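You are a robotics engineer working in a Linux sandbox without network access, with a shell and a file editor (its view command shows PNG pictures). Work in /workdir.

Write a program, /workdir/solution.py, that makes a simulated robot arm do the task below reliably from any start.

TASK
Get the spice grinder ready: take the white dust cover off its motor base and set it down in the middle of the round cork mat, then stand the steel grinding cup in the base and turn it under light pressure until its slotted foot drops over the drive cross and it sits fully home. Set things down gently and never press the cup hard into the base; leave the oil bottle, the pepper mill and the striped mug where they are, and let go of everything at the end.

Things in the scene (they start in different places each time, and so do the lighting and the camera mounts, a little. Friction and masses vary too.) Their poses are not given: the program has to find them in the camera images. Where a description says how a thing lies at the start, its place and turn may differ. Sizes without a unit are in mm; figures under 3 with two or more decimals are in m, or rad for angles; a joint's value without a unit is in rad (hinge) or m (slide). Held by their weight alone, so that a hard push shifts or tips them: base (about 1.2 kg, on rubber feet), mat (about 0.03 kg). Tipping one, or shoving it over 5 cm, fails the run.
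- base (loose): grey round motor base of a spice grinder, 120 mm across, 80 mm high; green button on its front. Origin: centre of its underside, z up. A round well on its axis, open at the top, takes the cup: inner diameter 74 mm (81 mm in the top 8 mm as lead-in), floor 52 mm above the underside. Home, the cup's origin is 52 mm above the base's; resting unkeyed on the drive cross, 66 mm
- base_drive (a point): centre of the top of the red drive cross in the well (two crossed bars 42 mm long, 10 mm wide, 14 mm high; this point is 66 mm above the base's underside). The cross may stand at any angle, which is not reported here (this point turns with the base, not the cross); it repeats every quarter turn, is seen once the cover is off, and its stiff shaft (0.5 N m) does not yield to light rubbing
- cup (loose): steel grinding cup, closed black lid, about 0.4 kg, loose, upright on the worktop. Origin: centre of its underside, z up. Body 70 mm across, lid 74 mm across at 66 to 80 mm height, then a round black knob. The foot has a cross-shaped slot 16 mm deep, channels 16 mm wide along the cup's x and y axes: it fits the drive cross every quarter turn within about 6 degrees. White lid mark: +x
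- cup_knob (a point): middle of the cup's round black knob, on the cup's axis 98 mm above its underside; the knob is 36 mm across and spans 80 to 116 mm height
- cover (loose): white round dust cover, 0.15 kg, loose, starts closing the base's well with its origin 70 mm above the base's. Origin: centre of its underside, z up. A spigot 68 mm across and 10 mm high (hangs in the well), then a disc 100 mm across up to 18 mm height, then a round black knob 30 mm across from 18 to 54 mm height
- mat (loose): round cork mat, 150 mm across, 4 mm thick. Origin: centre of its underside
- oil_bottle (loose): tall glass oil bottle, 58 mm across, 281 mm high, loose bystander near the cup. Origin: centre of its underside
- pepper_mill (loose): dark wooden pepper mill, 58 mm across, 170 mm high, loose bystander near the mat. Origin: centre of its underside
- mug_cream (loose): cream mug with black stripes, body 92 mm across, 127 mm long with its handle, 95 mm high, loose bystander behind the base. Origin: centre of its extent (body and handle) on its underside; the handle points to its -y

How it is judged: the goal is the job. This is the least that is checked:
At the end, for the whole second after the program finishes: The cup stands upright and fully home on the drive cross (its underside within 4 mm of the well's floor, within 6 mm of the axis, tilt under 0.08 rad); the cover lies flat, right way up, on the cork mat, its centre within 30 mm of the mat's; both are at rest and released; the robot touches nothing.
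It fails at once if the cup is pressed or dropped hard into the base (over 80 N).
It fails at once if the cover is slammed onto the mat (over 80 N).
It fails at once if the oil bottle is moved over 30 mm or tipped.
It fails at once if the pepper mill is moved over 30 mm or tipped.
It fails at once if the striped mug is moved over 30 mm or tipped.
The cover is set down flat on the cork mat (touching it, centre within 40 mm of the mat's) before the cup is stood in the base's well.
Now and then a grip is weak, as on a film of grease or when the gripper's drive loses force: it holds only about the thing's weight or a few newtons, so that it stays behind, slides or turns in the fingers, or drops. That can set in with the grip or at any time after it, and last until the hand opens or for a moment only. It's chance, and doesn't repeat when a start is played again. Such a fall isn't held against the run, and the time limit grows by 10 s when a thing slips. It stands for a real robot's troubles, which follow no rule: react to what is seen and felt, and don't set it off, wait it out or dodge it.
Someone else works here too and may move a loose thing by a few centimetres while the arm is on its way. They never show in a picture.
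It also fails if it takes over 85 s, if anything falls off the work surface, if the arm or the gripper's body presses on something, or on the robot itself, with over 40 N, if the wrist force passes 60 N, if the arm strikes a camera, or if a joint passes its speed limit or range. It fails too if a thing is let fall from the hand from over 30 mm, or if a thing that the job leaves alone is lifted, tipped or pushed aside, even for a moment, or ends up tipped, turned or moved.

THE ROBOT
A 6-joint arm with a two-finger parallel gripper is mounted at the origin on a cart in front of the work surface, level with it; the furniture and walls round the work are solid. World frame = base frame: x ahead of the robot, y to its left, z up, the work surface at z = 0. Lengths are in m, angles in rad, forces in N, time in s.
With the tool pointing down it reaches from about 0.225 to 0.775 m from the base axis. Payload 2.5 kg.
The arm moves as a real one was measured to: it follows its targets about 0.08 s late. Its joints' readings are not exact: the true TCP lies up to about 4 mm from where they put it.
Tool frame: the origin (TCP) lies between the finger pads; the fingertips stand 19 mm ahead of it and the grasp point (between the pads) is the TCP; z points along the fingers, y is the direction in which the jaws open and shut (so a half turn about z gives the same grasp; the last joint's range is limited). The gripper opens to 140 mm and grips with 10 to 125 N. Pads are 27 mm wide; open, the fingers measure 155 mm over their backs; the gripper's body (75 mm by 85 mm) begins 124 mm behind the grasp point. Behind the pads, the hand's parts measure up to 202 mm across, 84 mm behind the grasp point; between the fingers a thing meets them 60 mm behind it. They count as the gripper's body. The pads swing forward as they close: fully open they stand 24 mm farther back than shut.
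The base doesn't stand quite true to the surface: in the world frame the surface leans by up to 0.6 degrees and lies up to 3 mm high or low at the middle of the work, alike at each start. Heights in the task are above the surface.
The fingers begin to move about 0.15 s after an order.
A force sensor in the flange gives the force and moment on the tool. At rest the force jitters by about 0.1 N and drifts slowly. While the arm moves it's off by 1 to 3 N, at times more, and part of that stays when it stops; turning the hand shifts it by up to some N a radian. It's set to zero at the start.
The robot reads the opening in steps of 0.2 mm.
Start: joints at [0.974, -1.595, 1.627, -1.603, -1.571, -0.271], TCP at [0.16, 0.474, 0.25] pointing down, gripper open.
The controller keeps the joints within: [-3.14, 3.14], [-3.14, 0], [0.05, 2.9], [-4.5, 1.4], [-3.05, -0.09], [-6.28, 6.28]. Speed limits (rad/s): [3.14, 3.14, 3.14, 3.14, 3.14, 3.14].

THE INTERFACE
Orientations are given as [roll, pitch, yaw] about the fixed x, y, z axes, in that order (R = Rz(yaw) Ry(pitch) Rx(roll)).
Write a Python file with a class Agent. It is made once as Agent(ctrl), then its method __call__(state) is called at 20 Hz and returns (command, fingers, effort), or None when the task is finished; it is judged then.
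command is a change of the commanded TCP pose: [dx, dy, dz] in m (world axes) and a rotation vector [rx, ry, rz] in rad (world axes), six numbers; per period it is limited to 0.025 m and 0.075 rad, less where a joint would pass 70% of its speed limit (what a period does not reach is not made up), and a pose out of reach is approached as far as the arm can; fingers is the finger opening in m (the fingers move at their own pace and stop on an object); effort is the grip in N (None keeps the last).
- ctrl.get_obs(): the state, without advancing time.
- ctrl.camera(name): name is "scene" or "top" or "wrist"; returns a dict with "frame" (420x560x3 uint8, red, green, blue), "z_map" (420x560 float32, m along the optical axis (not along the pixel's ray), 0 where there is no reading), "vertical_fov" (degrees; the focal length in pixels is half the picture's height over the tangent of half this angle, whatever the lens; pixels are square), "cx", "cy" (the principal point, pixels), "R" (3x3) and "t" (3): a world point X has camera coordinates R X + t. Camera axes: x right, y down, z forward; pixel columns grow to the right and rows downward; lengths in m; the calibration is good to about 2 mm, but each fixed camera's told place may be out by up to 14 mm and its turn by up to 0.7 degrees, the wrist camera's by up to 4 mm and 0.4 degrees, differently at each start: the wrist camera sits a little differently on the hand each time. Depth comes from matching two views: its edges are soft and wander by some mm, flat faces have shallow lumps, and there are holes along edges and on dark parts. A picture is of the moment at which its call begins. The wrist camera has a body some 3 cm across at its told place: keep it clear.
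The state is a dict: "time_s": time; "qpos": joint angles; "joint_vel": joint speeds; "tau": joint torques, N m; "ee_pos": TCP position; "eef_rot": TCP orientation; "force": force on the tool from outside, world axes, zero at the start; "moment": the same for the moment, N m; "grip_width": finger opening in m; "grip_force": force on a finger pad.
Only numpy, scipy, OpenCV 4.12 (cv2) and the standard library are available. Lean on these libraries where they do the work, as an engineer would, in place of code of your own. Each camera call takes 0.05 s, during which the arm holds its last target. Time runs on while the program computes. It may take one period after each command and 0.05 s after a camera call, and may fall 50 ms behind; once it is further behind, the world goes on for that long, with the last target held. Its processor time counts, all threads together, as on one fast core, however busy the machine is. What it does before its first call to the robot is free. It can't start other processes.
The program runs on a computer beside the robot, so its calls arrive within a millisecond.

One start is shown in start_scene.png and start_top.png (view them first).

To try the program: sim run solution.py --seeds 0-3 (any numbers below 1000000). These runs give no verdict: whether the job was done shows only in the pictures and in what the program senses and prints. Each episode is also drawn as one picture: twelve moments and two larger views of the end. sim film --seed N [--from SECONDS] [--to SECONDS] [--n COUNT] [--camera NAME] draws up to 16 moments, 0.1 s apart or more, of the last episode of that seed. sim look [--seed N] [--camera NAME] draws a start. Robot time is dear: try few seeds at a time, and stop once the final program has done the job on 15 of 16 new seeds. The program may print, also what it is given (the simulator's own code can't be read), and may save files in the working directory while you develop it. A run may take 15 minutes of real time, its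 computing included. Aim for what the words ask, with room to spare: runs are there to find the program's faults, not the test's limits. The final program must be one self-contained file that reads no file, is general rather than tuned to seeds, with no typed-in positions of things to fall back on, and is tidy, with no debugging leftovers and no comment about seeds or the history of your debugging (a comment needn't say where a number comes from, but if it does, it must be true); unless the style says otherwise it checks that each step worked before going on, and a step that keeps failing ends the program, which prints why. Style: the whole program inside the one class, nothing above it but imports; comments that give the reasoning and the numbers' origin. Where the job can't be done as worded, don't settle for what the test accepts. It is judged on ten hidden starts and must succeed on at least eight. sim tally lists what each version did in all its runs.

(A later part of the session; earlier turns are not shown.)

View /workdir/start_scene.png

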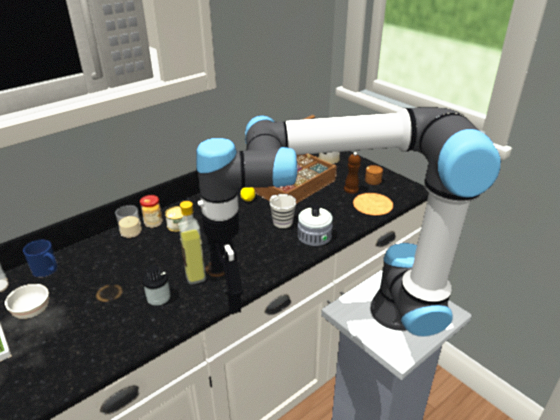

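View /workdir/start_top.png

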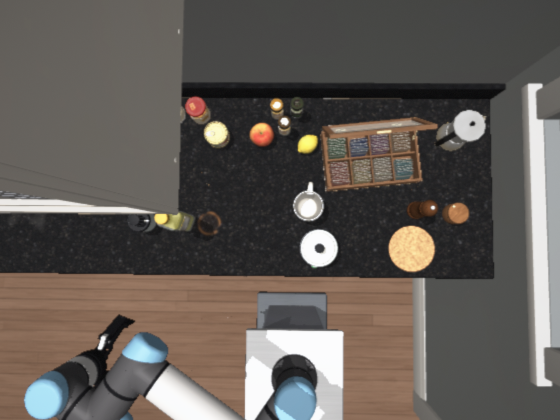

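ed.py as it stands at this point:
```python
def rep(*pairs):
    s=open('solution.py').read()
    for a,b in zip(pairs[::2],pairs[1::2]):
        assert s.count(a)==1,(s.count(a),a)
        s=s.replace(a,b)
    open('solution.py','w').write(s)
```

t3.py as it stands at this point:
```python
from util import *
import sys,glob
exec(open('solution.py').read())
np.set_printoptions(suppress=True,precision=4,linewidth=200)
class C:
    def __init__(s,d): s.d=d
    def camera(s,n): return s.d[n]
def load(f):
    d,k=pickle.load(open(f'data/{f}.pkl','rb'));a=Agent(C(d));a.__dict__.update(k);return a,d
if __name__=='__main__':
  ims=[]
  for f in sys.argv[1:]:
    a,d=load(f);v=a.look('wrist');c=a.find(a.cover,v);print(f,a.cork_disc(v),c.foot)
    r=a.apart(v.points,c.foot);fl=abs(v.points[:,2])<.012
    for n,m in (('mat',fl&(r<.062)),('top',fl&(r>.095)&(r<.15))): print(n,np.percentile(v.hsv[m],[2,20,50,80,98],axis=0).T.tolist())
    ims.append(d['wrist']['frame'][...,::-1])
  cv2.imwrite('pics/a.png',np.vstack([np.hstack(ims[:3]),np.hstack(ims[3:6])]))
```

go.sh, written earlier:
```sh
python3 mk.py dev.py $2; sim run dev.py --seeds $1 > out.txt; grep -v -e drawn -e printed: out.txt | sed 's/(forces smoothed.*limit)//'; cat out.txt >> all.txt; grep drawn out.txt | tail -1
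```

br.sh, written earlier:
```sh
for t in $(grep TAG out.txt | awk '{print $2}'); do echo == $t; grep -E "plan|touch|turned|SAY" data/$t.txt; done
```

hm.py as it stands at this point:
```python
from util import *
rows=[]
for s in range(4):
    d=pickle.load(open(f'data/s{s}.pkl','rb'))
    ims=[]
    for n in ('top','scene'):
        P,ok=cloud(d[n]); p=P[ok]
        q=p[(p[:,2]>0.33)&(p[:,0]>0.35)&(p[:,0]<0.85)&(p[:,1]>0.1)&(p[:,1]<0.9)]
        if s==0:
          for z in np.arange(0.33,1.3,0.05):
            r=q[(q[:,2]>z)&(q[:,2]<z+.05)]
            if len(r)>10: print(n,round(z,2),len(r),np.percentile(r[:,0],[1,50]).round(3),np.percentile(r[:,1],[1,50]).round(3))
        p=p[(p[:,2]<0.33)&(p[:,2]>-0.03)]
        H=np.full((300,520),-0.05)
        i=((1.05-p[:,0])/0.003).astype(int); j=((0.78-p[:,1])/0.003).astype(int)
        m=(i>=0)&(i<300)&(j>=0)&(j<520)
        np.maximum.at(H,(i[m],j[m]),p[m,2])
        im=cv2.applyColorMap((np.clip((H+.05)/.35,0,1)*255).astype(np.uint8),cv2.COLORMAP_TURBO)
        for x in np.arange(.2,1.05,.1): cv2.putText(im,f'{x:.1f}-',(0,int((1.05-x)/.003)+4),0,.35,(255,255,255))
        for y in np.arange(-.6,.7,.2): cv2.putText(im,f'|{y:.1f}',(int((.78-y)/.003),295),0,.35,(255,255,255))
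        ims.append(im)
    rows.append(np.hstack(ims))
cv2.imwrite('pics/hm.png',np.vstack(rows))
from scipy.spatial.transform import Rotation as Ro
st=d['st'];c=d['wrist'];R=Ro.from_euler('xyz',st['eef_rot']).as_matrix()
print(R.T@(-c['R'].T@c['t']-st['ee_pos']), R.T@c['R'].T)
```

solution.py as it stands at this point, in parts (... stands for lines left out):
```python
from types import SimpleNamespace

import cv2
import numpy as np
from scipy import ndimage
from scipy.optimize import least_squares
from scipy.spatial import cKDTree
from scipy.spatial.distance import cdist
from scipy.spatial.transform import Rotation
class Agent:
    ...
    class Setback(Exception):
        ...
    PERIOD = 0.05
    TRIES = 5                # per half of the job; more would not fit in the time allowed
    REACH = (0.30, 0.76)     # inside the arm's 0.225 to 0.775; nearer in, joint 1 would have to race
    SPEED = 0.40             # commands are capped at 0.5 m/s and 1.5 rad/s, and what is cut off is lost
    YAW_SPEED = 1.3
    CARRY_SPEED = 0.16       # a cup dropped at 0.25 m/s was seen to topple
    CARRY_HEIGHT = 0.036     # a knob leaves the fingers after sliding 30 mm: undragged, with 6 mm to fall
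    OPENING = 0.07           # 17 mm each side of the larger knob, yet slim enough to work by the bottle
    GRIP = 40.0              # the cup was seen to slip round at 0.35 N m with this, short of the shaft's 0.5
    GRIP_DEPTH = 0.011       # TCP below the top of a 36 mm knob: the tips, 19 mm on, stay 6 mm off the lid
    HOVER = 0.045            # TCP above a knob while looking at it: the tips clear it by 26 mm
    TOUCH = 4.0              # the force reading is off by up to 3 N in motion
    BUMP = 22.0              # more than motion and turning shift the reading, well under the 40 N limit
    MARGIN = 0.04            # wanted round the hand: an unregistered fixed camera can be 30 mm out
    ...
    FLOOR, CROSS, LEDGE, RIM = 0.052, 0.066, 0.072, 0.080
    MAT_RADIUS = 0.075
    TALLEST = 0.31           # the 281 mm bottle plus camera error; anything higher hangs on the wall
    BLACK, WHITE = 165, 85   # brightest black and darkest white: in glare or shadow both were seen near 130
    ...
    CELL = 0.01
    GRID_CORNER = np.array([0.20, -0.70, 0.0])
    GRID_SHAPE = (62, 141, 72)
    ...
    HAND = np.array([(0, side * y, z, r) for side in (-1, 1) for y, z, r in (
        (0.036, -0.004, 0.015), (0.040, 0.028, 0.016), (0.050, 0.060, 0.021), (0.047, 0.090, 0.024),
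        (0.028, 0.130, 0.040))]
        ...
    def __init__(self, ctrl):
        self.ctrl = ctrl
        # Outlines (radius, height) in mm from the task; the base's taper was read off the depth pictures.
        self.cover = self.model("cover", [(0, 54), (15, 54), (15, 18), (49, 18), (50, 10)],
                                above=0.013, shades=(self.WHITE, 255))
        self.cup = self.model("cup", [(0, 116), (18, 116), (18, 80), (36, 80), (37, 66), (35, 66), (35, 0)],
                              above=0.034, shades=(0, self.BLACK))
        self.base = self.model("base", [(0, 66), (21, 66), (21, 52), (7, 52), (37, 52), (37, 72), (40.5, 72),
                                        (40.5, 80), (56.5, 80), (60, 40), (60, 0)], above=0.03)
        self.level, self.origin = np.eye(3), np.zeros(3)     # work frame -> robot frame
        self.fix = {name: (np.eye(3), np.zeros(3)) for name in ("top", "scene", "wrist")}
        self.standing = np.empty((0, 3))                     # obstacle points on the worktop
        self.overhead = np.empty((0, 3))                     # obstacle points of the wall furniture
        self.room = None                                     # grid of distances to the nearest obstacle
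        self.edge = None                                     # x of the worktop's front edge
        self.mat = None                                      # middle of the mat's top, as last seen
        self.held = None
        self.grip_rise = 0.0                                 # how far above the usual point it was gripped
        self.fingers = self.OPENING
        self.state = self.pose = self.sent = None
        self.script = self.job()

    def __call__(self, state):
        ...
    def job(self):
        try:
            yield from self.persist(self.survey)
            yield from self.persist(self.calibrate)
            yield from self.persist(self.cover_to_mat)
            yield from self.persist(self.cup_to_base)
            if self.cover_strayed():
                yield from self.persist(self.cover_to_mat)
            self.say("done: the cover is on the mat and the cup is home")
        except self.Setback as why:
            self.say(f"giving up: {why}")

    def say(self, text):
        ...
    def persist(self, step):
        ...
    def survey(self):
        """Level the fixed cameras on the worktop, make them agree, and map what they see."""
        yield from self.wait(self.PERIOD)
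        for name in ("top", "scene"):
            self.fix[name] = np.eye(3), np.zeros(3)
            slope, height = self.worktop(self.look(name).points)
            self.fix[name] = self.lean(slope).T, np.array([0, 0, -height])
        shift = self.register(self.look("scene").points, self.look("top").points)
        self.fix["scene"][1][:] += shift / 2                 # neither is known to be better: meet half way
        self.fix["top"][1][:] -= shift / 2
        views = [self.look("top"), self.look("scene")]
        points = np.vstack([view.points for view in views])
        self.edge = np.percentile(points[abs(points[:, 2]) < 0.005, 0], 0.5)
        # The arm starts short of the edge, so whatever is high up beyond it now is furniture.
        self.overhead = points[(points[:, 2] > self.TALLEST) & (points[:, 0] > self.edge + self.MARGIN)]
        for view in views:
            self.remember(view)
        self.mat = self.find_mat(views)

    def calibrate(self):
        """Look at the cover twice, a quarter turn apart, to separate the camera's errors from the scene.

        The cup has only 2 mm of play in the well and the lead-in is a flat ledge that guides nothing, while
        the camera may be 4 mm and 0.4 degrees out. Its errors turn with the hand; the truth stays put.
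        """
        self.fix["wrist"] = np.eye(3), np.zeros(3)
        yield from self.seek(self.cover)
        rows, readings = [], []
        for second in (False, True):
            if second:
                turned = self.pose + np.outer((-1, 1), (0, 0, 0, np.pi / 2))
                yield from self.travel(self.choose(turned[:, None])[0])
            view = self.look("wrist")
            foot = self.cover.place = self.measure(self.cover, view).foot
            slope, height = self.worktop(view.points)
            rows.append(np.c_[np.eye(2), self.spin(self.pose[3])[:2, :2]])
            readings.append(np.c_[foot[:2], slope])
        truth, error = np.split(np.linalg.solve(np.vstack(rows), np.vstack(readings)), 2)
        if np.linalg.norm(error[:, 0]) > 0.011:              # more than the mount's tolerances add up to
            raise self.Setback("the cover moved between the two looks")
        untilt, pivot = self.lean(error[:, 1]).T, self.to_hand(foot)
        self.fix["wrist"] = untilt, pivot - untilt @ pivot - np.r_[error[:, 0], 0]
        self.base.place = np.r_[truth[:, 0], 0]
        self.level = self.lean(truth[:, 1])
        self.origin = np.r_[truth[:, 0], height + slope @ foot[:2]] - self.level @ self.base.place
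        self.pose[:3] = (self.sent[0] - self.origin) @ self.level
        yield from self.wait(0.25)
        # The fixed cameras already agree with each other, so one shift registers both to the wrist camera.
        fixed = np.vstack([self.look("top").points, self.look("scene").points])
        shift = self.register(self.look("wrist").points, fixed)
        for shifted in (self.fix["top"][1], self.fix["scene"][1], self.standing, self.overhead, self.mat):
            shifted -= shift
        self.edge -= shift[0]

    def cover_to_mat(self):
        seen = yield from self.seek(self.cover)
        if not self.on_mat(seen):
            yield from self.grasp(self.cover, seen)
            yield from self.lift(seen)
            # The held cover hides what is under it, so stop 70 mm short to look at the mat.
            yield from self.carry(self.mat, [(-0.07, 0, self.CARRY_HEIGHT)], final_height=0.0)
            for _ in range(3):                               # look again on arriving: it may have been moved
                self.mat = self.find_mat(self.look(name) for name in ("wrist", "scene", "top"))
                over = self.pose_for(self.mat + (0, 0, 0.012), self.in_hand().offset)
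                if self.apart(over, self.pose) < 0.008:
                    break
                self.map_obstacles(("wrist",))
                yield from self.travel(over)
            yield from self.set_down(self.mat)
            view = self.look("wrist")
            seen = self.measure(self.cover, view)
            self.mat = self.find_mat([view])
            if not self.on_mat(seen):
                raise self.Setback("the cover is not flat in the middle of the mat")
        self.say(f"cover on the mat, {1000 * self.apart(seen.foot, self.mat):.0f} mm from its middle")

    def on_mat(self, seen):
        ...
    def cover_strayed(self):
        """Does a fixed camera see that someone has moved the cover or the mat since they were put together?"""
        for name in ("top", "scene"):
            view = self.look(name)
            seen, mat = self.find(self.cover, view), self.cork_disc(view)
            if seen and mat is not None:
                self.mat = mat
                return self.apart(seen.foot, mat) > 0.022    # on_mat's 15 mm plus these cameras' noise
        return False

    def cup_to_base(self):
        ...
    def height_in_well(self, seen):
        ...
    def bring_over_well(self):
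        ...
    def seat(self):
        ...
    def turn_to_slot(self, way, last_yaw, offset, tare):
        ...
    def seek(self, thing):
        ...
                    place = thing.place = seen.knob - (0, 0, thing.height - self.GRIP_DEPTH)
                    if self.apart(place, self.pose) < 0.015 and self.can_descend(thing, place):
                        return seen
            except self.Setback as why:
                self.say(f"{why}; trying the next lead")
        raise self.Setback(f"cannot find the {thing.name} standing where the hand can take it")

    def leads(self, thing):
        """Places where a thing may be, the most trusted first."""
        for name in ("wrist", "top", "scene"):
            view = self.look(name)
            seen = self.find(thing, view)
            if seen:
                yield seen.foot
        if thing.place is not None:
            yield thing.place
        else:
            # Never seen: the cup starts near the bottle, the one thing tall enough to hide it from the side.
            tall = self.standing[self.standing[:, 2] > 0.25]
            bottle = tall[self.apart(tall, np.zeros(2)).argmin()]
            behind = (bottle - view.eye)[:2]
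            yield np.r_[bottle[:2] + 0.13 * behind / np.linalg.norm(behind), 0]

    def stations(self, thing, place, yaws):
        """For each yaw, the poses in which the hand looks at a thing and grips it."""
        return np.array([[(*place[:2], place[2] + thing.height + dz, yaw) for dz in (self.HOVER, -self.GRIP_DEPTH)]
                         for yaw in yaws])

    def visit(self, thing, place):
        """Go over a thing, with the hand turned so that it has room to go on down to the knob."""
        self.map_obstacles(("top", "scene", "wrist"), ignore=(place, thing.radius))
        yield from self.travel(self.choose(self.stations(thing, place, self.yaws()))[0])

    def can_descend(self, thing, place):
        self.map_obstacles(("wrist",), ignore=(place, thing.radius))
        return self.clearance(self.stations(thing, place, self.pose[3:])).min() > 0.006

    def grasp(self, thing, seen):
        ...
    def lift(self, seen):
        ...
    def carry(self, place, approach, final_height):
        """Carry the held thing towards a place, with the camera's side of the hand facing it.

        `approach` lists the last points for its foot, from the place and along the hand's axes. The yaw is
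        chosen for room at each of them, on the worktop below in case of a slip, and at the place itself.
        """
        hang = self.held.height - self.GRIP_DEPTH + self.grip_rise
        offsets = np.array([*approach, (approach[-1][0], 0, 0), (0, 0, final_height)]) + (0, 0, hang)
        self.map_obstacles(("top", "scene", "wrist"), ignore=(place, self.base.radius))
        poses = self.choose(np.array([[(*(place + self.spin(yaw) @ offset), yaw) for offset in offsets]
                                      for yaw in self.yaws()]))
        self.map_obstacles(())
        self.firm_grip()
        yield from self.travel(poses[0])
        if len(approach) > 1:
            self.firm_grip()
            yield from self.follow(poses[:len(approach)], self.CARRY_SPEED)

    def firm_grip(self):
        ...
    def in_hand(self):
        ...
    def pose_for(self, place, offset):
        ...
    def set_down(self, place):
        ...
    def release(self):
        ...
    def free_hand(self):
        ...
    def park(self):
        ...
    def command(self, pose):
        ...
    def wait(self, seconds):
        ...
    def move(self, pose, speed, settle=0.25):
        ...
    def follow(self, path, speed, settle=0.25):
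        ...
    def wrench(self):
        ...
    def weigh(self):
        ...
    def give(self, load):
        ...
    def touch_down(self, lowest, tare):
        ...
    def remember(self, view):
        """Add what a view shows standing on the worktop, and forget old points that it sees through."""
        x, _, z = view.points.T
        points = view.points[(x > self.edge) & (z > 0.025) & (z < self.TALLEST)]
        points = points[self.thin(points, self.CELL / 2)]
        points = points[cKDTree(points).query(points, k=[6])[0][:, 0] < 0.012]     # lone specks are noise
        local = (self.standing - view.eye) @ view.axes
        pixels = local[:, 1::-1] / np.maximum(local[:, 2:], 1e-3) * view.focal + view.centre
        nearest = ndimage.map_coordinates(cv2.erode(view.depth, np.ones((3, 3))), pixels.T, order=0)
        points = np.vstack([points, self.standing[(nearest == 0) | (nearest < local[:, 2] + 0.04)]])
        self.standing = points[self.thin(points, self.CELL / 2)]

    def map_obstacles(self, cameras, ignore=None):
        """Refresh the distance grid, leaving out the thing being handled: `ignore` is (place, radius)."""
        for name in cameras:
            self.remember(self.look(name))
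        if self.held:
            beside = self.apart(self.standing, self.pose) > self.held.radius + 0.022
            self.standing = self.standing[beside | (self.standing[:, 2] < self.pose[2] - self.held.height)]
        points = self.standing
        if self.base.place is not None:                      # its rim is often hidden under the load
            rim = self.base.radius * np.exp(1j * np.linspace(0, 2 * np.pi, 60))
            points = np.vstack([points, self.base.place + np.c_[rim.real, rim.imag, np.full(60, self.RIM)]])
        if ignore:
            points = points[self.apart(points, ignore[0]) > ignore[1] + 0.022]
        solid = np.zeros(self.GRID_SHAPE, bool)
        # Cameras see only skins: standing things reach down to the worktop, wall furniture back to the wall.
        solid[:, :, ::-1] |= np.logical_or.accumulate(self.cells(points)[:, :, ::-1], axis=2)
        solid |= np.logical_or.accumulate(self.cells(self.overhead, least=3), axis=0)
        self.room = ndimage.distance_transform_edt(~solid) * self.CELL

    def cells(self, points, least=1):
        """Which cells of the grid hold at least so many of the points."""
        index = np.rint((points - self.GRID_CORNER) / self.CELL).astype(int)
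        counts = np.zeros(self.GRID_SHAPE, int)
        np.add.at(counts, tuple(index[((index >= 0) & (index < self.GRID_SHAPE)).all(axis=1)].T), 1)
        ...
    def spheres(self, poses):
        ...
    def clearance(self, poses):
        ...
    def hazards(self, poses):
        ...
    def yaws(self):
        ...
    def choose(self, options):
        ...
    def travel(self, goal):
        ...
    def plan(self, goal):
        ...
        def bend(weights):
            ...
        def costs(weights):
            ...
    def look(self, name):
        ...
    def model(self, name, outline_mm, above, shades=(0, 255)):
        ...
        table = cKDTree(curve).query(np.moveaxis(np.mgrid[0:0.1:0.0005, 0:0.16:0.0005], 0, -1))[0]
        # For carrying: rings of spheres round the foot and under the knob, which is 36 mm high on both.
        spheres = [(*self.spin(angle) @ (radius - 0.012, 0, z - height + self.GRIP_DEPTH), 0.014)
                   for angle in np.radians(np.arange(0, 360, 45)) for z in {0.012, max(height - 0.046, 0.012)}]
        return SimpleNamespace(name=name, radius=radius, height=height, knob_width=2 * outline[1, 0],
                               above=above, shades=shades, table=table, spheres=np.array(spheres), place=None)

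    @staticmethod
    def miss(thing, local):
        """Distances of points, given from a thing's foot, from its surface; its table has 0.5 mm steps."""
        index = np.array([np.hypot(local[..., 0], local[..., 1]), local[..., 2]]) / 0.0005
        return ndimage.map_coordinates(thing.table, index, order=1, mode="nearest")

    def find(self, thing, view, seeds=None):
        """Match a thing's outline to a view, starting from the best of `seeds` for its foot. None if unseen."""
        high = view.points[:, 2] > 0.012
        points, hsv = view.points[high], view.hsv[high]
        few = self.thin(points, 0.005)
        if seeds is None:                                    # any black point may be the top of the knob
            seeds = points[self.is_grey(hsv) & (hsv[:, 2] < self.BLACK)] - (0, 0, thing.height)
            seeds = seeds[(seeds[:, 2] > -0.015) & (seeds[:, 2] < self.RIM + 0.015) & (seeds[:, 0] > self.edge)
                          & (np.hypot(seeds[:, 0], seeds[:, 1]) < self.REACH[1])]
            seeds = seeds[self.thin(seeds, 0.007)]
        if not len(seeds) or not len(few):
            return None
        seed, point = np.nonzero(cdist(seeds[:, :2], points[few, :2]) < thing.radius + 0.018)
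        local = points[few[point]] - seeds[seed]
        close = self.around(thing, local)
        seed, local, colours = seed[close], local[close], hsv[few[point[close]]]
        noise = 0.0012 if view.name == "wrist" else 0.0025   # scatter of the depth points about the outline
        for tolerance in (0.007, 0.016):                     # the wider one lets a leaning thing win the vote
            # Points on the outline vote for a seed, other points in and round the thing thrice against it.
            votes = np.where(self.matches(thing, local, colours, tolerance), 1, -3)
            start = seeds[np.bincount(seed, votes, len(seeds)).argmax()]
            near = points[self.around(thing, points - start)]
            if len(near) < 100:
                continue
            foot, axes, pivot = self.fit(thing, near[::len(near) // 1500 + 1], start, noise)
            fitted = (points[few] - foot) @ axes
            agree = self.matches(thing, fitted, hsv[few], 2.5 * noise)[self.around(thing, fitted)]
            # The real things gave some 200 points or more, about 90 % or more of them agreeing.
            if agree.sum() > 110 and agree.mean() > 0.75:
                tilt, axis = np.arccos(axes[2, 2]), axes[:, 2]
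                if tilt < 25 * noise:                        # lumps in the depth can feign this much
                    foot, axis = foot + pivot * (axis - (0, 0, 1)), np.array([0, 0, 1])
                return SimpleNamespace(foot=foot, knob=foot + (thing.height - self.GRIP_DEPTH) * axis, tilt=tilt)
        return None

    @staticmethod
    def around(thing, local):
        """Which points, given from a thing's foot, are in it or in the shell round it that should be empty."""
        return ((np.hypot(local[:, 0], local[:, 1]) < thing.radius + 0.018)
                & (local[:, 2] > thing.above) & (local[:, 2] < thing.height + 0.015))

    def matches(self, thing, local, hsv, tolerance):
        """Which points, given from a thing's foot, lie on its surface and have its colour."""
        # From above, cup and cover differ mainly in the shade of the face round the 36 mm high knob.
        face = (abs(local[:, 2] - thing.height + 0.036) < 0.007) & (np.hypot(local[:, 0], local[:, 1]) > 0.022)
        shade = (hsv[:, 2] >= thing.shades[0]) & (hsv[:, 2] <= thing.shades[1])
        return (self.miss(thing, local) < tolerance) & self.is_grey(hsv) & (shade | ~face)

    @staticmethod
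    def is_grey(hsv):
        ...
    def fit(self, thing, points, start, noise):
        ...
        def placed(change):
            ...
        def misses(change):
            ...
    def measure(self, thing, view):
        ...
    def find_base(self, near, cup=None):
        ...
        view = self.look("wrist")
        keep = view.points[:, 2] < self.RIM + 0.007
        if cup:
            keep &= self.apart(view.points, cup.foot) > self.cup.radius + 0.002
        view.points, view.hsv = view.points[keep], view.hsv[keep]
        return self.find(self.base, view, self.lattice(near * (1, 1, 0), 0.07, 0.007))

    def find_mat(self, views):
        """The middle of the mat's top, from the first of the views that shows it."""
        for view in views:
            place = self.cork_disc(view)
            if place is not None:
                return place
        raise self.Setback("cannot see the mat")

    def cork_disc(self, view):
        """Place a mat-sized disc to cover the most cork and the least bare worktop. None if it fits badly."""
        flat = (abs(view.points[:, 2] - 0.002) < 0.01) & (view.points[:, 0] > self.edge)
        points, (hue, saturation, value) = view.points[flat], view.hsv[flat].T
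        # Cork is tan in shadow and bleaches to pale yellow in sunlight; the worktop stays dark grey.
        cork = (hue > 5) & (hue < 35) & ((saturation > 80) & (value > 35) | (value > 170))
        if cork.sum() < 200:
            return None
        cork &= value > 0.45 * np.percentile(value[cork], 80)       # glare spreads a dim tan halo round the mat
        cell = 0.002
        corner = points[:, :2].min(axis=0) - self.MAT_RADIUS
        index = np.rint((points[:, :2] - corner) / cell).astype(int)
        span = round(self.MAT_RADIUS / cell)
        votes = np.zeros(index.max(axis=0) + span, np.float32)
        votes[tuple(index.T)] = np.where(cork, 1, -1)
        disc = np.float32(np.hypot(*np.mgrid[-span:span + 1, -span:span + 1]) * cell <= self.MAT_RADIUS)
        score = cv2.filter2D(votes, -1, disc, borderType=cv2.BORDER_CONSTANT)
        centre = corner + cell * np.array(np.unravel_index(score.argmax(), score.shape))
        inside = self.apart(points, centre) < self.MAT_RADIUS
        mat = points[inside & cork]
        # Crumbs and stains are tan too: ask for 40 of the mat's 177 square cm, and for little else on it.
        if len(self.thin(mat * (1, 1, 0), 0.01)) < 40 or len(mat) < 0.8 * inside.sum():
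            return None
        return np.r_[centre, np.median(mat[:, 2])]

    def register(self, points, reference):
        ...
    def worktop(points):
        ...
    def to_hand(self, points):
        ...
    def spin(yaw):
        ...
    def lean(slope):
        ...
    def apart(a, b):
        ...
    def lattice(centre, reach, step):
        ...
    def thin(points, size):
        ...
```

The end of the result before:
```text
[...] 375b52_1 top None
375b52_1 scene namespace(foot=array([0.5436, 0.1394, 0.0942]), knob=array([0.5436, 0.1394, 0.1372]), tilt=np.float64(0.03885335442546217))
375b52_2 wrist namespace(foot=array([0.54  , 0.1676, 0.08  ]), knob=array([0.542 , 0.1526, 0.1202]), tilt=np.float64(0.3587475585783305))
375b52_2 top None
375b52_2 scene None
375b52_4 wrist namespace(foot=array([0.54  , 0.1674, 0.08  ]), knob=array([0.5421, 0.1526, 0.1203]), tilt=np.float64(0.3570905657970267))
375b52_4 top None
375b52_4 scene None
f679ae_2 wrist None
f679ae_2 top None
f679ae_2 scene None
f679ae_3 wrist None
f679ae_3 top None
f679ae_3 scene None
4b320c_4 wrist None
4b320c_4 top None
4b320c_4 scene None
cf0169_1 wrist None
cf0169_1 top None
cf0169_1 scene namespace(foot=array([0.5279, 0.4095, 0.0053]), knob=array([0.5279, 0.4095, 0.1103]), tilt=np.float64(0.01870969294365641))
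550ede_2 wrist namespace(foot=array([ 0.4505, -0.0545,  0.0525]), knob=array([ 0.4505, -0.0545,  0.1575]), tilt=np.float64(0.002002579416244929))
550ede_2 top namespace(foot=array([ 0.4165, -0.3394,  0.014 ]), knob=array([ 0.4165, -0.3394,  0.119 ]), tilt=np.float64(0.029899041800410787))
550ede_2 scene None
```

```bash
cd /workdir; cat > inj.py <<'E'

_B=Agent
class Agent(_B):
    done=None; cnt=None
    def carry(s,*a,**k):
        if s.done is None: s.done=set()
        if s.held.name not in s.done:
            s.done.add(s.held.name); s.cnt=int(np.random.default_rng().choice([7,8,26]) if s.held is s.cover else np.random.default_rng().integers(8,30)); print('inject',s.held.name,s.cnt)
        yield from super().carry(*a,**k)
    def seat(s):
        a=np.random.default_rng().uniform(0,6.28); print('aim error',a)
        yield from s.move(s.pose+[.003*np.cos(a),.003*np.sin(a),0,0],.05)
        yield from super().seat()
    def __call__(s,st):
        r=super().__call__(st)
        if r is not None and s.cnt is not None:
            s.cnt-=1
            if s.cnt==0: print('drop at',st['time_s'],s.pose)
            if -6<s.cnt<=0: return r[0],0.04,r[2]
        return r
E
bash go.sh 11,13,14 inj.py; bash br.sh
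```

```text
seed 11: ran (58.55 s, 1.1 s of it while the program computed)
  peaks : {'wrist_N': 5.73, 'joint_speed': 0.4}
    TAG 6ee12b
    inject cover 8
    drop at 10.55 [ 0.4997  0.1028  0.1653 -0.2951]
     11.2 s  cover_to_mat: the cover slipped out of the fingers
     23.8 s  cover on the mat, 1 mm from its middle
    inject cup 28
    drop at 32.1083 [ 0.3821 -0.2866  0.1413  0.0984]
     32.7 s  cup_to_base: the cup slipped out of the fingers
    aim error 4.35312962039531
     56.8 s  cup home, its foot measured -0.1 mm from the well's floor
     56.8 s  done: the cover is on the mat and the cup is home
seed 13: ran (48.56 s, 1.31 s of it while the program computed)
  peaks : {'wrist_N': 5.0, 'joint_speed': 0.43}
    TAG 19a361
    inject cover 26
    drop at 10.875 [0.5172 0.286  0.1273 0.0021]
     11.5 s  cover_to_mat: the cover slipped out of the fingers
     24.2 s  cover on the mat, 0 mm from its middle
    inject cup 27
    drop at 32.6333 [ 0.431  -0.3212  0.1509  1.6777]
     33.2 s  cup_to_base: the cup slipped out of the fingers
     35.6 s  the wrist camera cannot see the cup; trying the next lead
     37.4 s  the wrist camera cannot see the cup; trying the next lead
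     37.4 s  cup_to_base: cannot find the cup standing where the hand can take it
     38.0 s  the wrist camera cannot see the cup; trying the next lead
     38.0 s  cup_to_base: cannot find the cup standing where the hand can take it
     40.8 s  the wrist camera cannot see the cup; trying the next lead
     42.5 s  the wrist camera cannot see the cup; trying the next lead
     42.5 s  cup_to_base: cannot find the cup standing where the hand can take it
     44.8 s  the wrist camera cannot see the cup; trying the next lead
     46.6 s  the wrist camera cannot see the cup; trying the next lead
     46.6 s  cup_to_base: cannot find the cup standing where the hand can take it
     47.2 s  giving up: 5 tries failed, the last in cup_to_base: cannot find the cup standing where the hand can take it
seed 14: ran (56.53 s, 0.93 s of it while the program computed)
  peaks : {'wrist_N': 6.39, 'joint_speed': 0.4}
    TAG e71d2b
    inject cover 7
    drop at 10.45 [ 0.4761  0.0946  0.1638 -0.3002]
     11.1 s  cover_to_mat: the cover slipped out of the fingers
     24.1 s  cover on the mat, 4 mm from its middle
    inject cup 8
    drop at 31.05 [ 0.4541 -0.2956  0.1412  0.4164]
     31.6 s  cup_to_base: the cup slipped out of the fingers
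    aim error 5.387419329023083
     54.9 s  cup home, its foot measured +0.0 mm from the well's floor
     54.9 s  done: the cover is on the mat and the cup is home
3 run
seed 14 drawn, picture: /workdir/pics/film_26_14.png
== 6ee12b
 0.05 reg [-0.009 -0.     0.   ] 933 0.2883172561629153
 0.05 plan [0.16   0.4737 0.2502 1.245 ] [0.4956 0.0818 0.1695 1.245 ] clear 0.09 zmax 0.25
 3.18 plan [0.4956 0.0818 0.1695 1.245 ] [ 0.4956  0.0818  0.1695 -0.3258] clear 0.092 zmax 0.169
 5.63 reg [-0.014  0.002  0.   ] 925 0.38054054054054054
 5.63 cal [ 0.0044  0.0021 -0.    ] [0.0035 0.0055 1.    ] [-0.009  -0.0099  0.9999] [0.     0.     0.0019] [ 0.0185 -0.002  -0.0047] [ 0.0095 -0.002   0.0037]
 5.63 plan [ 0.4941  0.0801  0.1728 -0.3258] [ 0.5069  0.0806  0.1692 -0.3258] clear 0.105 zmax 0.173
 9.88 plan [ 0.5069  0.0806  0.1591 -0.3258] [0.4916 0.2646 0.0826 0.3723] clear 0.015 zmax 0.172
11.15 SAY cover_to_mat: the cover slipped out of the fingers
11.75 plan [ 0.4764  0.1831  0.163  -0.1642] [ 0.4878  0.1177  0.1798 -0.6878] clear 0.08 zmax 0.18
16.60 plan [ 0.4874  0.1175  0.1595 -0.6878] [0.4868 0.2894 0.0827 0.0104] clear 0.005 zmax 0.183
19.25 plan [0.4868 0.2894 0.0827 0.0104] [0.5554 0.2884 0.061  0.0104] clear 0.056 zmax 0.083
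22.20 touch [0.5568 0.2899 0.0486 0.0104] [-0.69 -0.5   4.77 -0.08  0.19 -0.02]
23.80 SAY cover on the mat, 1 mm from its middle
23.80 plan [0.5568 0.2899 0.1046 0.0104] [ 0.4364 -0.459   0.1571  0.0104] clear 0.033 zmax 0.17
30.43 plan [ 0.4305 -0.456   0.1413  0.0104] [ 0.4577 -0.0599  0.1413  1.2321] clear 0.007 zmax 0.141
32.66 SAY cup_to_base: the cup slipped out of the fingers
33.91 plan [ 0.4089 -0.2128  0.1607  0.1955] [ 0.3772 -0.2289  0.1589  0.1955] clear 0.03 zmax 0.162
38.01 plan [ 0.3772 -0.2289  0.1412  0.1955] [ 0.4136 -0.0353  0.1412  0.8937] clear 0.007 zmax 0.171
46.83 touch [0.5054 0.0793 0.1768 0.8937] [-0.01  0.43  5.85  0.33  0.26 -0.03]
48.08 touch [0.5081 0.0793 0.1771 0.8937] [-0.71  0.62  5.44  0.15  0.29 -0.01]
49.63 touch [0.5027 0.0793 0.1774 0.8937] [-0.27  0.95  4.72  0.18  0.23 -0.02]
51.83 touch [0.5068 0.0816 0.1717 0.8937] [-1.52 -0.29  4.76  0.03  0.39  0.02]
53.33 turned -29.1 [0.5066 0.0816 0.1709 0.3862]
55.18 touch [0.5066 0.0816 0.1576 0.3862] [-2.14  1.08  6.37 -0.03  0.28  0.01]
56.83 SAY cup home, its foot measured -0.1 mm from the well's floor
56.83 SAY done: the cover is on the mat and the cup is home
== 19a361
 0.05 reg [0.023 0.009 0.   ] 889 0.31046119235095615
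 0.05 plan [0.16   0.4737 0.2502 1.245 ] [0.5462 0.1502 0.1694 1.245 ] clear 0.054 zmax 0.25
 3.09 plan [0.5462 0.1502 0.1694 1.245 ] [ 0.5462  0.1502  0.1694 -0.3258] clear 0.085 zmax 0.169
 5.54 reg [0.002 0.007 0.   ] 521 0.4894433781190019
 5.54 cal [0.001  0.0029 0.    ] [-0.002   0.0038  1.    ] [-0.0089 -0.0107  0.9999] [0.     0.     0.0056] [-0.0135 -0.0115 -0.0086] [ 0.0095 -0.0025 -0.0049]
 9.29 plan [ 0.544   0.1438  0.159  -0.3258] [0.5008 0.3533 0.0826 0.5469] clear 0.014 zmax 0.171
11.47 SAY cover_to_mat: the cover slipped out of the fingers
12.72 plan [0.5037 0.3376 0.1002 0.3999] [0.5054 0.2823 0.1001 1.0981] clear 0.052 zmax 0.1
17.62 plan [0.5057 0.2821 0.0797 1.0981] [0.5878 0.3252 0.0827 1.9707] clear 0.014 zmax 0.11
19.74 plan [0.5878 0.3252 0.0827 1.9707] [0.5633 0.3902 0.0608 1.9707] clear 0.037 zmax 0.083
22.64 touch [0.5627 0.3891 0.0489 1.9707] [-1.26 -0.04  4.38 -0.16  0.42  0.01]
24.24 SAY cover on the mat, 0 mm from its middle
24.24 plan [0.5627 0.3891 0.1049 1.9707] [ 0.4243 -0.4722  0.1534  1.7962] clear 0.029 zmax 0.153
31.02 plan [ 0.4224 -0.4722  0.1413  1.7962] [ 0.526  -0.0046  0.1413  1.4471] clear 0.009 zmax 0.179
33.18 SAY cup_to_base: the cup slipped out of the fingers
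33.78 plan [ 0.4556 -0.2474  0.1413  1.6235] [ 0.5449 -0.4134  0.2654  1.6235] clear 0.052 zmax 0.265
35.58 SAY the wrist camera cannot see the cup; trying the next lead
35.58 plan [ 0.5449 -0.4134  0.2654  1.6235] [ 0.4556 -0.2474  0.1863  1.6235] clear -0.002 zmax 0.265
37.39 SAY the wrist camera cannot see the cup; trying the next lead
37.39 SAY cup_to_base: cannot find the cup standing where the hand can take it
38.04 SAY the wrist camera cannot see the cup; trying the next lead
38.04 SAY cup_to_base: cannot find the cup standing where the hand can take it
39.04 plan [ 0.4556 -0.2474  0.1863  1.6235] [ 0.5442 -0.4171  0.267   1.6235] clear 0.097 zmax 0.267
40.77 SAY the wrist camera cannot see the cup; trying the next lead
40.77 plan [ 0.5442 -0.4171  0.267   1.6235] [ 0.4556 -0.2474  0.1863  1.6235] clear 0.0 zmax 0.267
42.48 SAY the wrist camera cannot see the cup; trying the next lead
42.48 SAY cup_to_base: cannot find the cup standing where the hand can take it
43.13 plan [ 0.4556 -0.2474  0.1863  1.6235] [ 0.5338 -0.4158  0.2674  1.6235] clear 0.097 zmax 0.267
44.78 SAY the wrist camera cannot see the cup; trying the next lead
44.78 plan [ 0.5338 -0.4158  0.2674  1.6235] [ 0.4556 -0.2474  0.1863  1.6235] clear 0.001 zmax 0.267
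46.56 SAY the wrist camera cannot see the cup; trying the next lead
46.56 SAY cup_to_base: cannot find the cup standing where the hand can take it
47.21 SAY giving up: 5 tries failed, the last in cup_to_base: cannot find the cup standing where the hand can take it
== e71d2b
 0.05 reg [-0.004 -0.002  0.   ] 988 0.3076923076923077
 0.05 plan [0.16   0.4737 0.2502 1.245 ] [0.481  0.0944 0.1688 1.245 ] clear 0.104 zmax 0.25
 3.03 plan [0.481  0.0944 0.1688 1.245 ] [0.4793 0.0758 0.1676 1.245 ] clear 0.082 zmax 0.169
 3.63 plan [0.4793 0.0758 0.1676 1.245 ] [ 0.4793  0.0758  0.1676 -0.3258] clear 0.088 zmax 0.168
 6.08 reg [-0.     0.019  0.   ] 799 0.43178973717146435
 6.08 cal [0.003  0.0012 0.    ] [ 0.0003 -0.0023  1.    ] [-0.0102 -0.0105  0.9999] [0.     0.     0.0037] [ 0.002  -0.018  -0.0107] [-0.002 -0.02   0.009]
 9.83 plan [ 0.4786  0.0781  0.1591 -0.3258] [0.4431 0.3218 0.0831 0.5469] clear 0.012 zmax 0.173
11.05 SAY cover_to_mat: the cover slipped out of the fingers
11.65 plan [ 0.4625  0.176   0.1669 -0.1563] [ 0.4733  0.0974  0.1787 -0.6799] clear 0.08 zmax 0.179
16.50 plan [ 0.4757  0.0851  0.1658 -0.6799] [0.4375 0.3331 0.0916 0.3673] clear 0.011 zmax 0.187
19.62 plan [0.4375 0.3331 0.0916 0.3673] [0.5194 0.361  0.0691 0.3673] clear 0.028 zmax 0.092
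22.47 touch [0.5176 0.3624 0.065  0.3673] [-1.99 -0.28  6.09 -0.2   0.64 -0.01]
24.07 SAY cover on the mat, 4 mm from its middle
24.07 plan [0.5176 0.3624 0.121  0.3673] [ 0.4374 -0.2951  0.1582  0.3673] clear 0.033 zmax 0.158
30.38 plan [ 0.4317 -0.2891  0.1412  0.3673] [ 0.5082 -0.0683  0.1412  1.7636] clear 0.005 zmax 0.141
31.60 SAY cup_to_base: the cup slipped out of the fingers
32.85 plan [ 0.52   -0.2859  0.1612  0.6552] [ 0.4589 -0.2795  0.1596  1.0043] clear 0.053 zmax 0.161
37.45 plan [ 0.4588 -0.2799  0.1412  1.0043] [ 0.5247 -0.0641  0.1412  1.8769] clear 0.006 zmax 0.177
47.31 touch [0.4803 0.0757 0.1721 1.8769] [-1.13 -0.52  5.18 -0.1   0.55  0.01]
51.41 turned -81.2 [0.4792 0.0754 0.1715 0.4594]
53.26 touch [0.4792 0.0754 0.1582 0.4594] [-2.49  1.8   6.89  0.31  0.6  -0.04]
54.91 SAY cup home, its foot measured +0.0 mm from the well's floor
54.91 SAY done: the cover is on the mat and the cup is home
```

```bash
cd /workdir; grep -A9 "33.18 SAY" data/19a361.txt; sim film --seed 13 --from 32.4 --to 34 --n 12 --camera wrist
```

View /workdir/pics/film_26_13.png

```text
33.18 SAY cup_to_base: the cup slipped out of the fingers
33.78     fit cup wrist 0.007 2 [ 0.5094 -0.3911 -0.0117] [0.308 0.055] 23 125
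33.78     fit cup wrist 0.016 2 [ 0.5091 -0.3907 -0.0115] [0.312 0.05 ] 23 125
33.78     fit cup top 0.016 171 [ 0.5449 -0.4134  0.1044] [-0.06   0.205] 119 147
33.78 plan [ 0.4556 -0.2474  0.1413  1.6235] [ 0.5449 -0.4134  0.2654  1.6235] clear 0.052 zmax 0.265
35.58     fit cup wrist 0.007 2 [ 0.6016 -0.4535  0.1568] [-0.638  0.59 ] 82 212
35.58     fit cup wrist 0.016 2 [ 0.6016 -0.4535  0.1568] [-0.638  0.59 ] 82 212
35.58 SAY the wrist camera cannot see the cup; trying the next lead
35.58     fit cup scene 0.007 206 [ 0.7512 -0.1063  0.1155] [-0.125 -0.386] 73 243
35.58     fit cup scene 0.016 206 [ 0.3983 -0.6308  0.0642] [-0.849 -0.196] 167 485
picture: /workdir/pics/part_0_13.png
```

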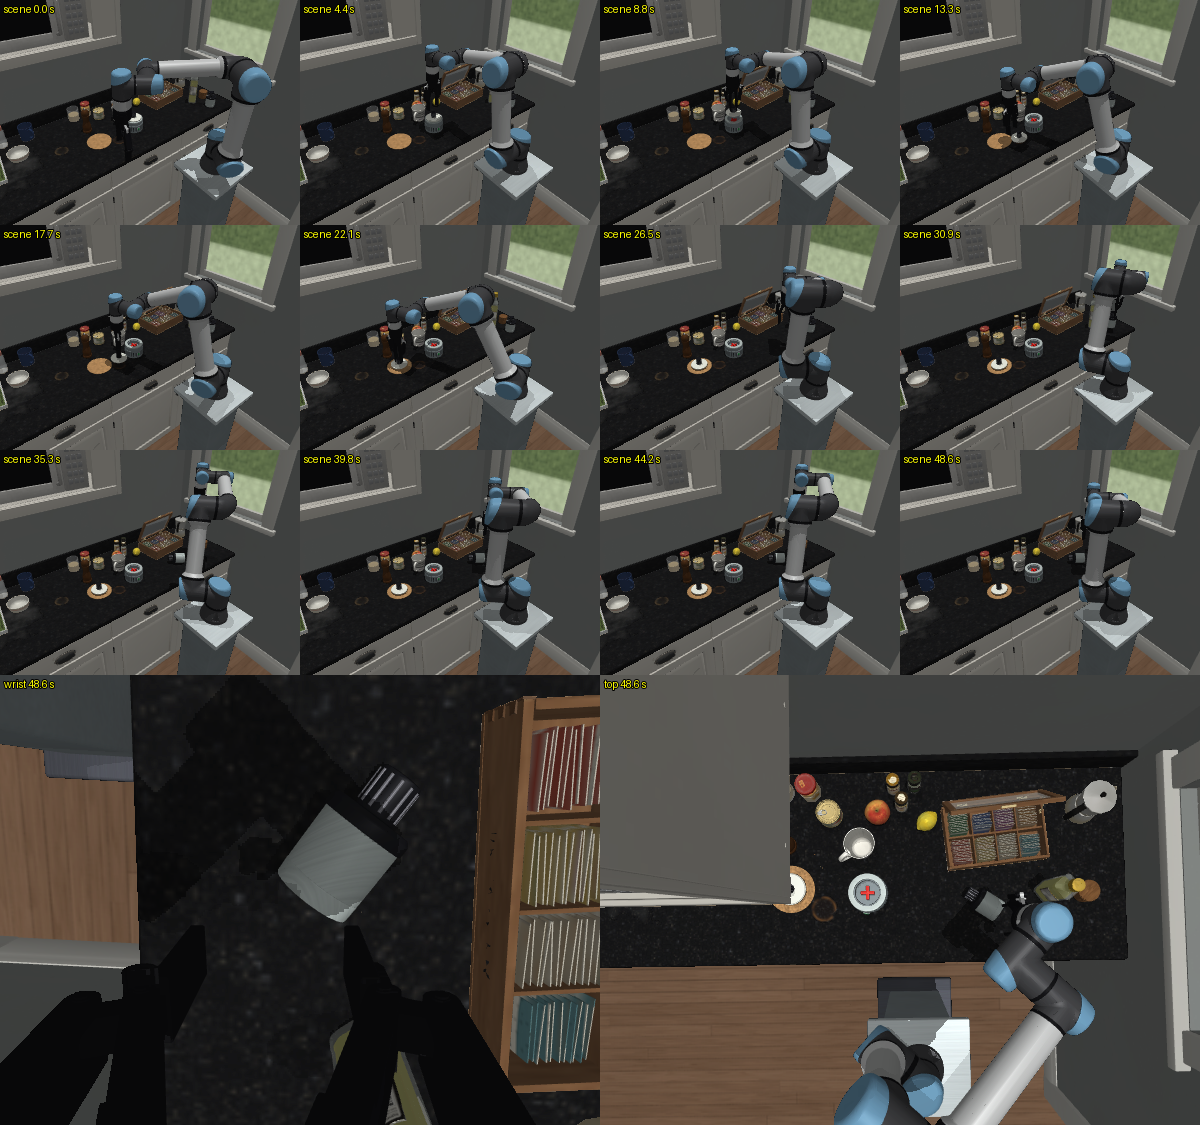

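View /workdir/pics/part_0_13.png

```bash
cd /workdir; python3 - <<'E'
from ed import rep
s=open('solution.py').read()
def between(a,b): i=s.index(a); return s[i:s.index(b,i)]
rep(between("    def map_obstacles(","        solid = np.zeros"),
'''    def map_obstacles(self, cameras, ignore=None):
        """Refresh the distance grid. It leaves out a held thing, and `ignore`: a thing and its place."""
        def without(points, thing, place):
            # Only up to the thing's own height: a taller one that was mistaken for it stays an obstacle.
            beside = self.apart(points, place) > thing.radius + 0.022
            return points[beside | (points[:, 2] > place[2] + thing.height + 0.02)]

        for name in cameras:
            self.remember(self.look(name))
        if self.held:
            foot = self.pose[:3] - (0, 0, self.held.height - self.GRIP_DEPTH)
            self.standing = without(self.standing, self.held, foot)
        points = self.standing
        if self.base.place is not None:                      # its top is often hidden under the load
            top = self.lattice(self.base.place + (0, 0, self.RIM), self.base.radius, self.CELL / 2)
            points = np.vstack([points, top[self.apart(top, self.base.place) < self.base.radius]])
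        if ignore:
            points = without(points, *ignore)
''',
'("top", "scene", "wrist"), ignore=(place, thing.radius))','("top", "scene", "wrist"), ignore=(thing, place))',
'("wrist",), ignore=(place, thing.radius))','("wrist",), ignore=(thing, place))',
"ignore=(place, self.base.radius))","ignore=(self.base, place) if final_height else None)",
'''            seeds = seeds[self.thin(seeds, 0.007)]
''','''            if self.base.place is not None:                  # only the base can hold it above the worktop
                seeds = seeds[(seeds[:, 2] < 0.025) | (self.apart(seeds, self.base.place) < 0.1)]
            seeds = seeds[self.thin(seeds, 0.007)]
''')
E
```

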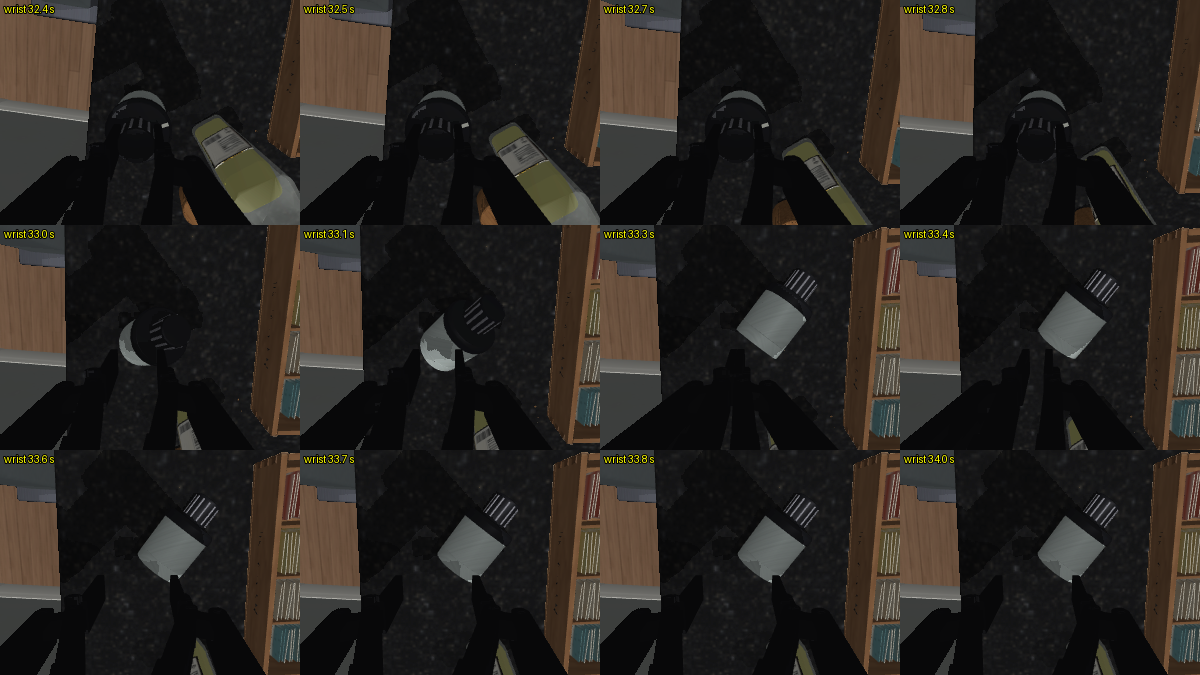

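```bash
cd /workdir; python3 - <<'E'
from ed import rep
s=open('solution.py').read()
def between(a,b): i=s.index(a); return s[i:s.index(b,i)]
rep(between("    def leads(","    def stations"),
'''    def leads(self, thing):
        """Places where a thing may be, the most trusted first."""
        views = list(self.first_views)
        for name in ("wrist", "top", "scene"):
            views.append(self.look(name))
            seen = self.find(thing, views[-1])
            if seen:
                yield seen.foot
        if thing.place is not None:
            yield thing.place
        # Last, the spots hidden in every picture, such as under the wall cabinet and behind the bottle.
        spots = self.lattice(np.array([0, 0, thing.height - 0.02]), self.REACH[1], 0.02)
        spots = spots[(spots[:, 0] > self.edge) & (self.apart(spots, np.zeros(2)) < self.REACH[1])]
        for view in views:
            spots = spots[~(self.seen_beyond(view, spots) > 0)]
        # Each needs 90 mm of room for the hand; one look covers well over 100 mm round it.
        spots = spots[cKDTree(self.standing[self.standing[:, 2] > 0.13, :2]).query(spots[:, :2])[0] > 0.09]
        spots = spots[cKDTree(self.standing[:, :2]).query(spots[:, :2])[0] > 0.03]
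        while len(spots):
            spot = spots[self.apart(spots, np.zeros(2)).argmin()]
            yield spot * (1, 1, 0)
            spots = spots[self.apart(spots, spot) > 0.1]

''',
between("        local = (self.standing - view.eye)","        self.standing = points[self.thin"),
'''        points = np.vstack([points, self.standing[~(self.seen_beyond(view, self.standing) > 0.04)]])
''',
'''    def map_obstacles(''','''    @staticmethod
    def seen_beyond(view, points):
        """How far past each point a view reaches: negative if it is hidden, NaN without a reading."""
        local = (points - view.eye) @ view.axes
        pixels = local[:, 1::-1] / np.maximum(local[:, 2:], 1e-3) * view.focal + view.centre
        nearest = cv2.erode(np.where(view.depth > 0, view.depth, np.inf), np.ones((5, 5)))
        depth = ndimage.map_coordinates(np.where(nearest < np.inf, nearest, 0), pixels.T, order=0)
        return np.where(depth > 0, depth - local[:, 2], np.nan)

    def map_obstacles(''',
between('        views = [self.look("top"), self.look("scene")]',"    def calibrate"),
'''        self.first_views = [self.look("scene"), self.look("top")]
        points = np.vstack([view.points for view in self.first_views])
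        self.edge = np.percentile(points[abs(points[:, 2]) < 0.005, 0], 0.5)
        # The arm starts short of the edge, so whatever is high up beyond it now is furniture.
        self.overhead = points[(points[:, 2] > self.TALLEST) & (points[:, 0] > self.edge + self.MARGIN)]
        for view in self.first_views:
            self.remember(view)

''',
"            yield from self.persist(self.survey)\n","            self.survey()\n",
'''        yield from self.wait(self.PERIOD)
        for name in ("top", "scene"):
            self.fix[name] = np.eye(3), np.zeros(3)
''','''        for name in ("top", "scene"):
''',
"self.overhead, self.mat):","self.overhead):",
"        self.room = None   ","        self.first_views = []                                # taken with the arm still off the worktop\n        self.room = None   ",
'''        seen = yield from self.seek(self.cover)
        if not self.on_mat''','''        seen = yield from self.seek(self.cover)
        self.find_mat(self.first_views)
        if not self.on_mat''',
'''                self.mat = self.find_mat(self.look(name) for name in ("wrist", "scene", "top"))
''','''                self.find_mat()
''',
'''            view = self.look("wrist")
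            seen = self.measure(self.cover, view)
            self.mat = self.find_mat([view])
''','''            seen = self.measure(self.cover, self.look("wrist"))
            self.find_mat()
''',
between("    def find_mat","    def cork_disc"),
'''    def find_mat(self, old_views=()):
        """Update the mat's place from the first camera that shows it; failing that, from older views."""
        for view in chain(map(self.look, ("wrist", "top", "scene")), old_views):
            place = self.cork_disc(view)
            if place is not None:
                self.mat = place
                return
        raise self.Setback("cannot see the mat")

''',
"from types import","from itertools import chain\nfrom types import",
"ignore=(self.base, place) if final_height else None)","ignore=(self.base, place) if self.held is self.cup else None)")
E
cat > t4.py <<'E'
from t3 import *
for s in range(4):
    d=pickle.load(open(f'data/s{s}.pkl','rb'));a=Agent(C(d));a.script=iter([]);a(d['st']);a.survey();a.find=lambda *x:None
    print(s,list(a.leads(a.cup)))
v=a.look('wrist');v.points=v.points[:0];v.hsv=v.hsv[:0];a.remember(v);print(Agent.find(a,a.cup,v),a.cork_disc(v))
E
python3 t4.py
cat > inj2.py <<'E'

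_B=Agent
class Agent(_B):
    once=True
    def find(s,t,v,*a):
        return None if t is s.cup and v.name!='wrist' else super().find(t,v,*a)
    def bring_over_well(s):
        if s.once: s.base.place=s.base.place+[-.02,-.04,0]; s.once=False
        yield from super().bring_over_well()
E
bash go.sh 1 inj2.py; bash br.sh
```

```text
0 [array([0.6 , 0.44, 0.  ])]
1 [array([0.52, 0.38, 0.  ])]
2 []
3 []
None None
seed 1: ran (46.3 s, 1.25 s of it while the program computed)
  peaks : {'wrist_N': 10.29, 'joint_speed': 0.4}
    TAG cd3e28
     17.7 s  cover on the mat, 1 mm from its middle
     44.6 s  cup home, its foot measured +0.1 mm from the well's floor
     44.6 s  done: the cover is on the mat and the cup is home
1 run
seed 1 drawn, picture: /workdir/pics/film_27_1.png
== cd3e28
 0.00 reg [-0.016  0.012  0.   ] 854 0.28805620608899296
 0.00 plan [0.16   0.4737 0.2502 1.245 ] [0.5468 0.0484 0.1685 1.245 ] clear 0.084 zmax 0.25
 3.26 plan [0.5468 0.0484 0.1685 1.245 ] [0.5421 0.0314 0.1674 1.245 ] clear 0.077 zmax 0.169
 3.92 plan [0.5421 0.0314 0.1674 1.245 ] [ 0.5421  0.0314  0.1674 -0.3258] clear 0.085 zmax 0.167
 6.54 reg [-0.002  0.014  0.   ] 833 0.5042016806722689
 6.54 cal [ 0.0033 -0.0023  0.    ] [ 0.0028 -0.0007  1.    ] [-0.0107 -0.0108  0.9999] [0.     0.     0.0039] [ 0.01  -0.02  -0.001] [-0.006  -0.008   0.0088]
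10.39 plan [ 0.5449  0.0333  0.159  -0.3258] [ 0.4543 -0.1756  0.083  -1.1985] clear 0.028 zmax 0.162
13.20 plan [ 0.4543 -0.1756  0.083  -1.1985] [ 0.4774 -0.2398  0.0574 -1.1985] clear 0.046 zmax 0.083
16.10 touch [ 0.4773 -0.2381  0.0451 -1.1985] [-2.48  1.92  7.89  0.51  0.84 -0.03]
17.70 SAY cover on the mat, 1 mm from its middle
17.70 plan [ 0.4773 -0.2381  0.1011 -1.1985] [ 0.56    0.38    0.161  -0.8494] clear 0.027 zmax 0.161
20.50 plan [ 0.56    0.38    0.161  -0.8494] [ 0.5293  0.4103  0.1636 -0.8494] clear 0.042 zmax 0.164
24.65 plan [ 0.529   0.41    0.1441 -0.8494] [ 0.4132 -0.1051  0.1412  0.7214] clear 0.031 zmax 0.144
30.73 plan [ 0.4469 -0.0753  0.2002  0.7214] [ 0.432  -0.0651  0.1405  0.7214] clear 0.046 zmax 0.2
38.57 touch [0.5452 0.0333 0.1721 0.7214] [-0.47  0.29  5.81  0.32  0.51 -0.02]
41.07 turned -49.1 [ 0.5448  0.0331  0.1714 -0.1361]
42.92 touch [ 0.5448  0.0331  0.1581 -0.1361] [-5.72  1.81  5.67  0.14  0.4  -0.06]
44.57 SAY cup home, its foot measured +0.1 mm from the well's floor
44.57 SAY done: the cover is on the mat and the cup is home
```

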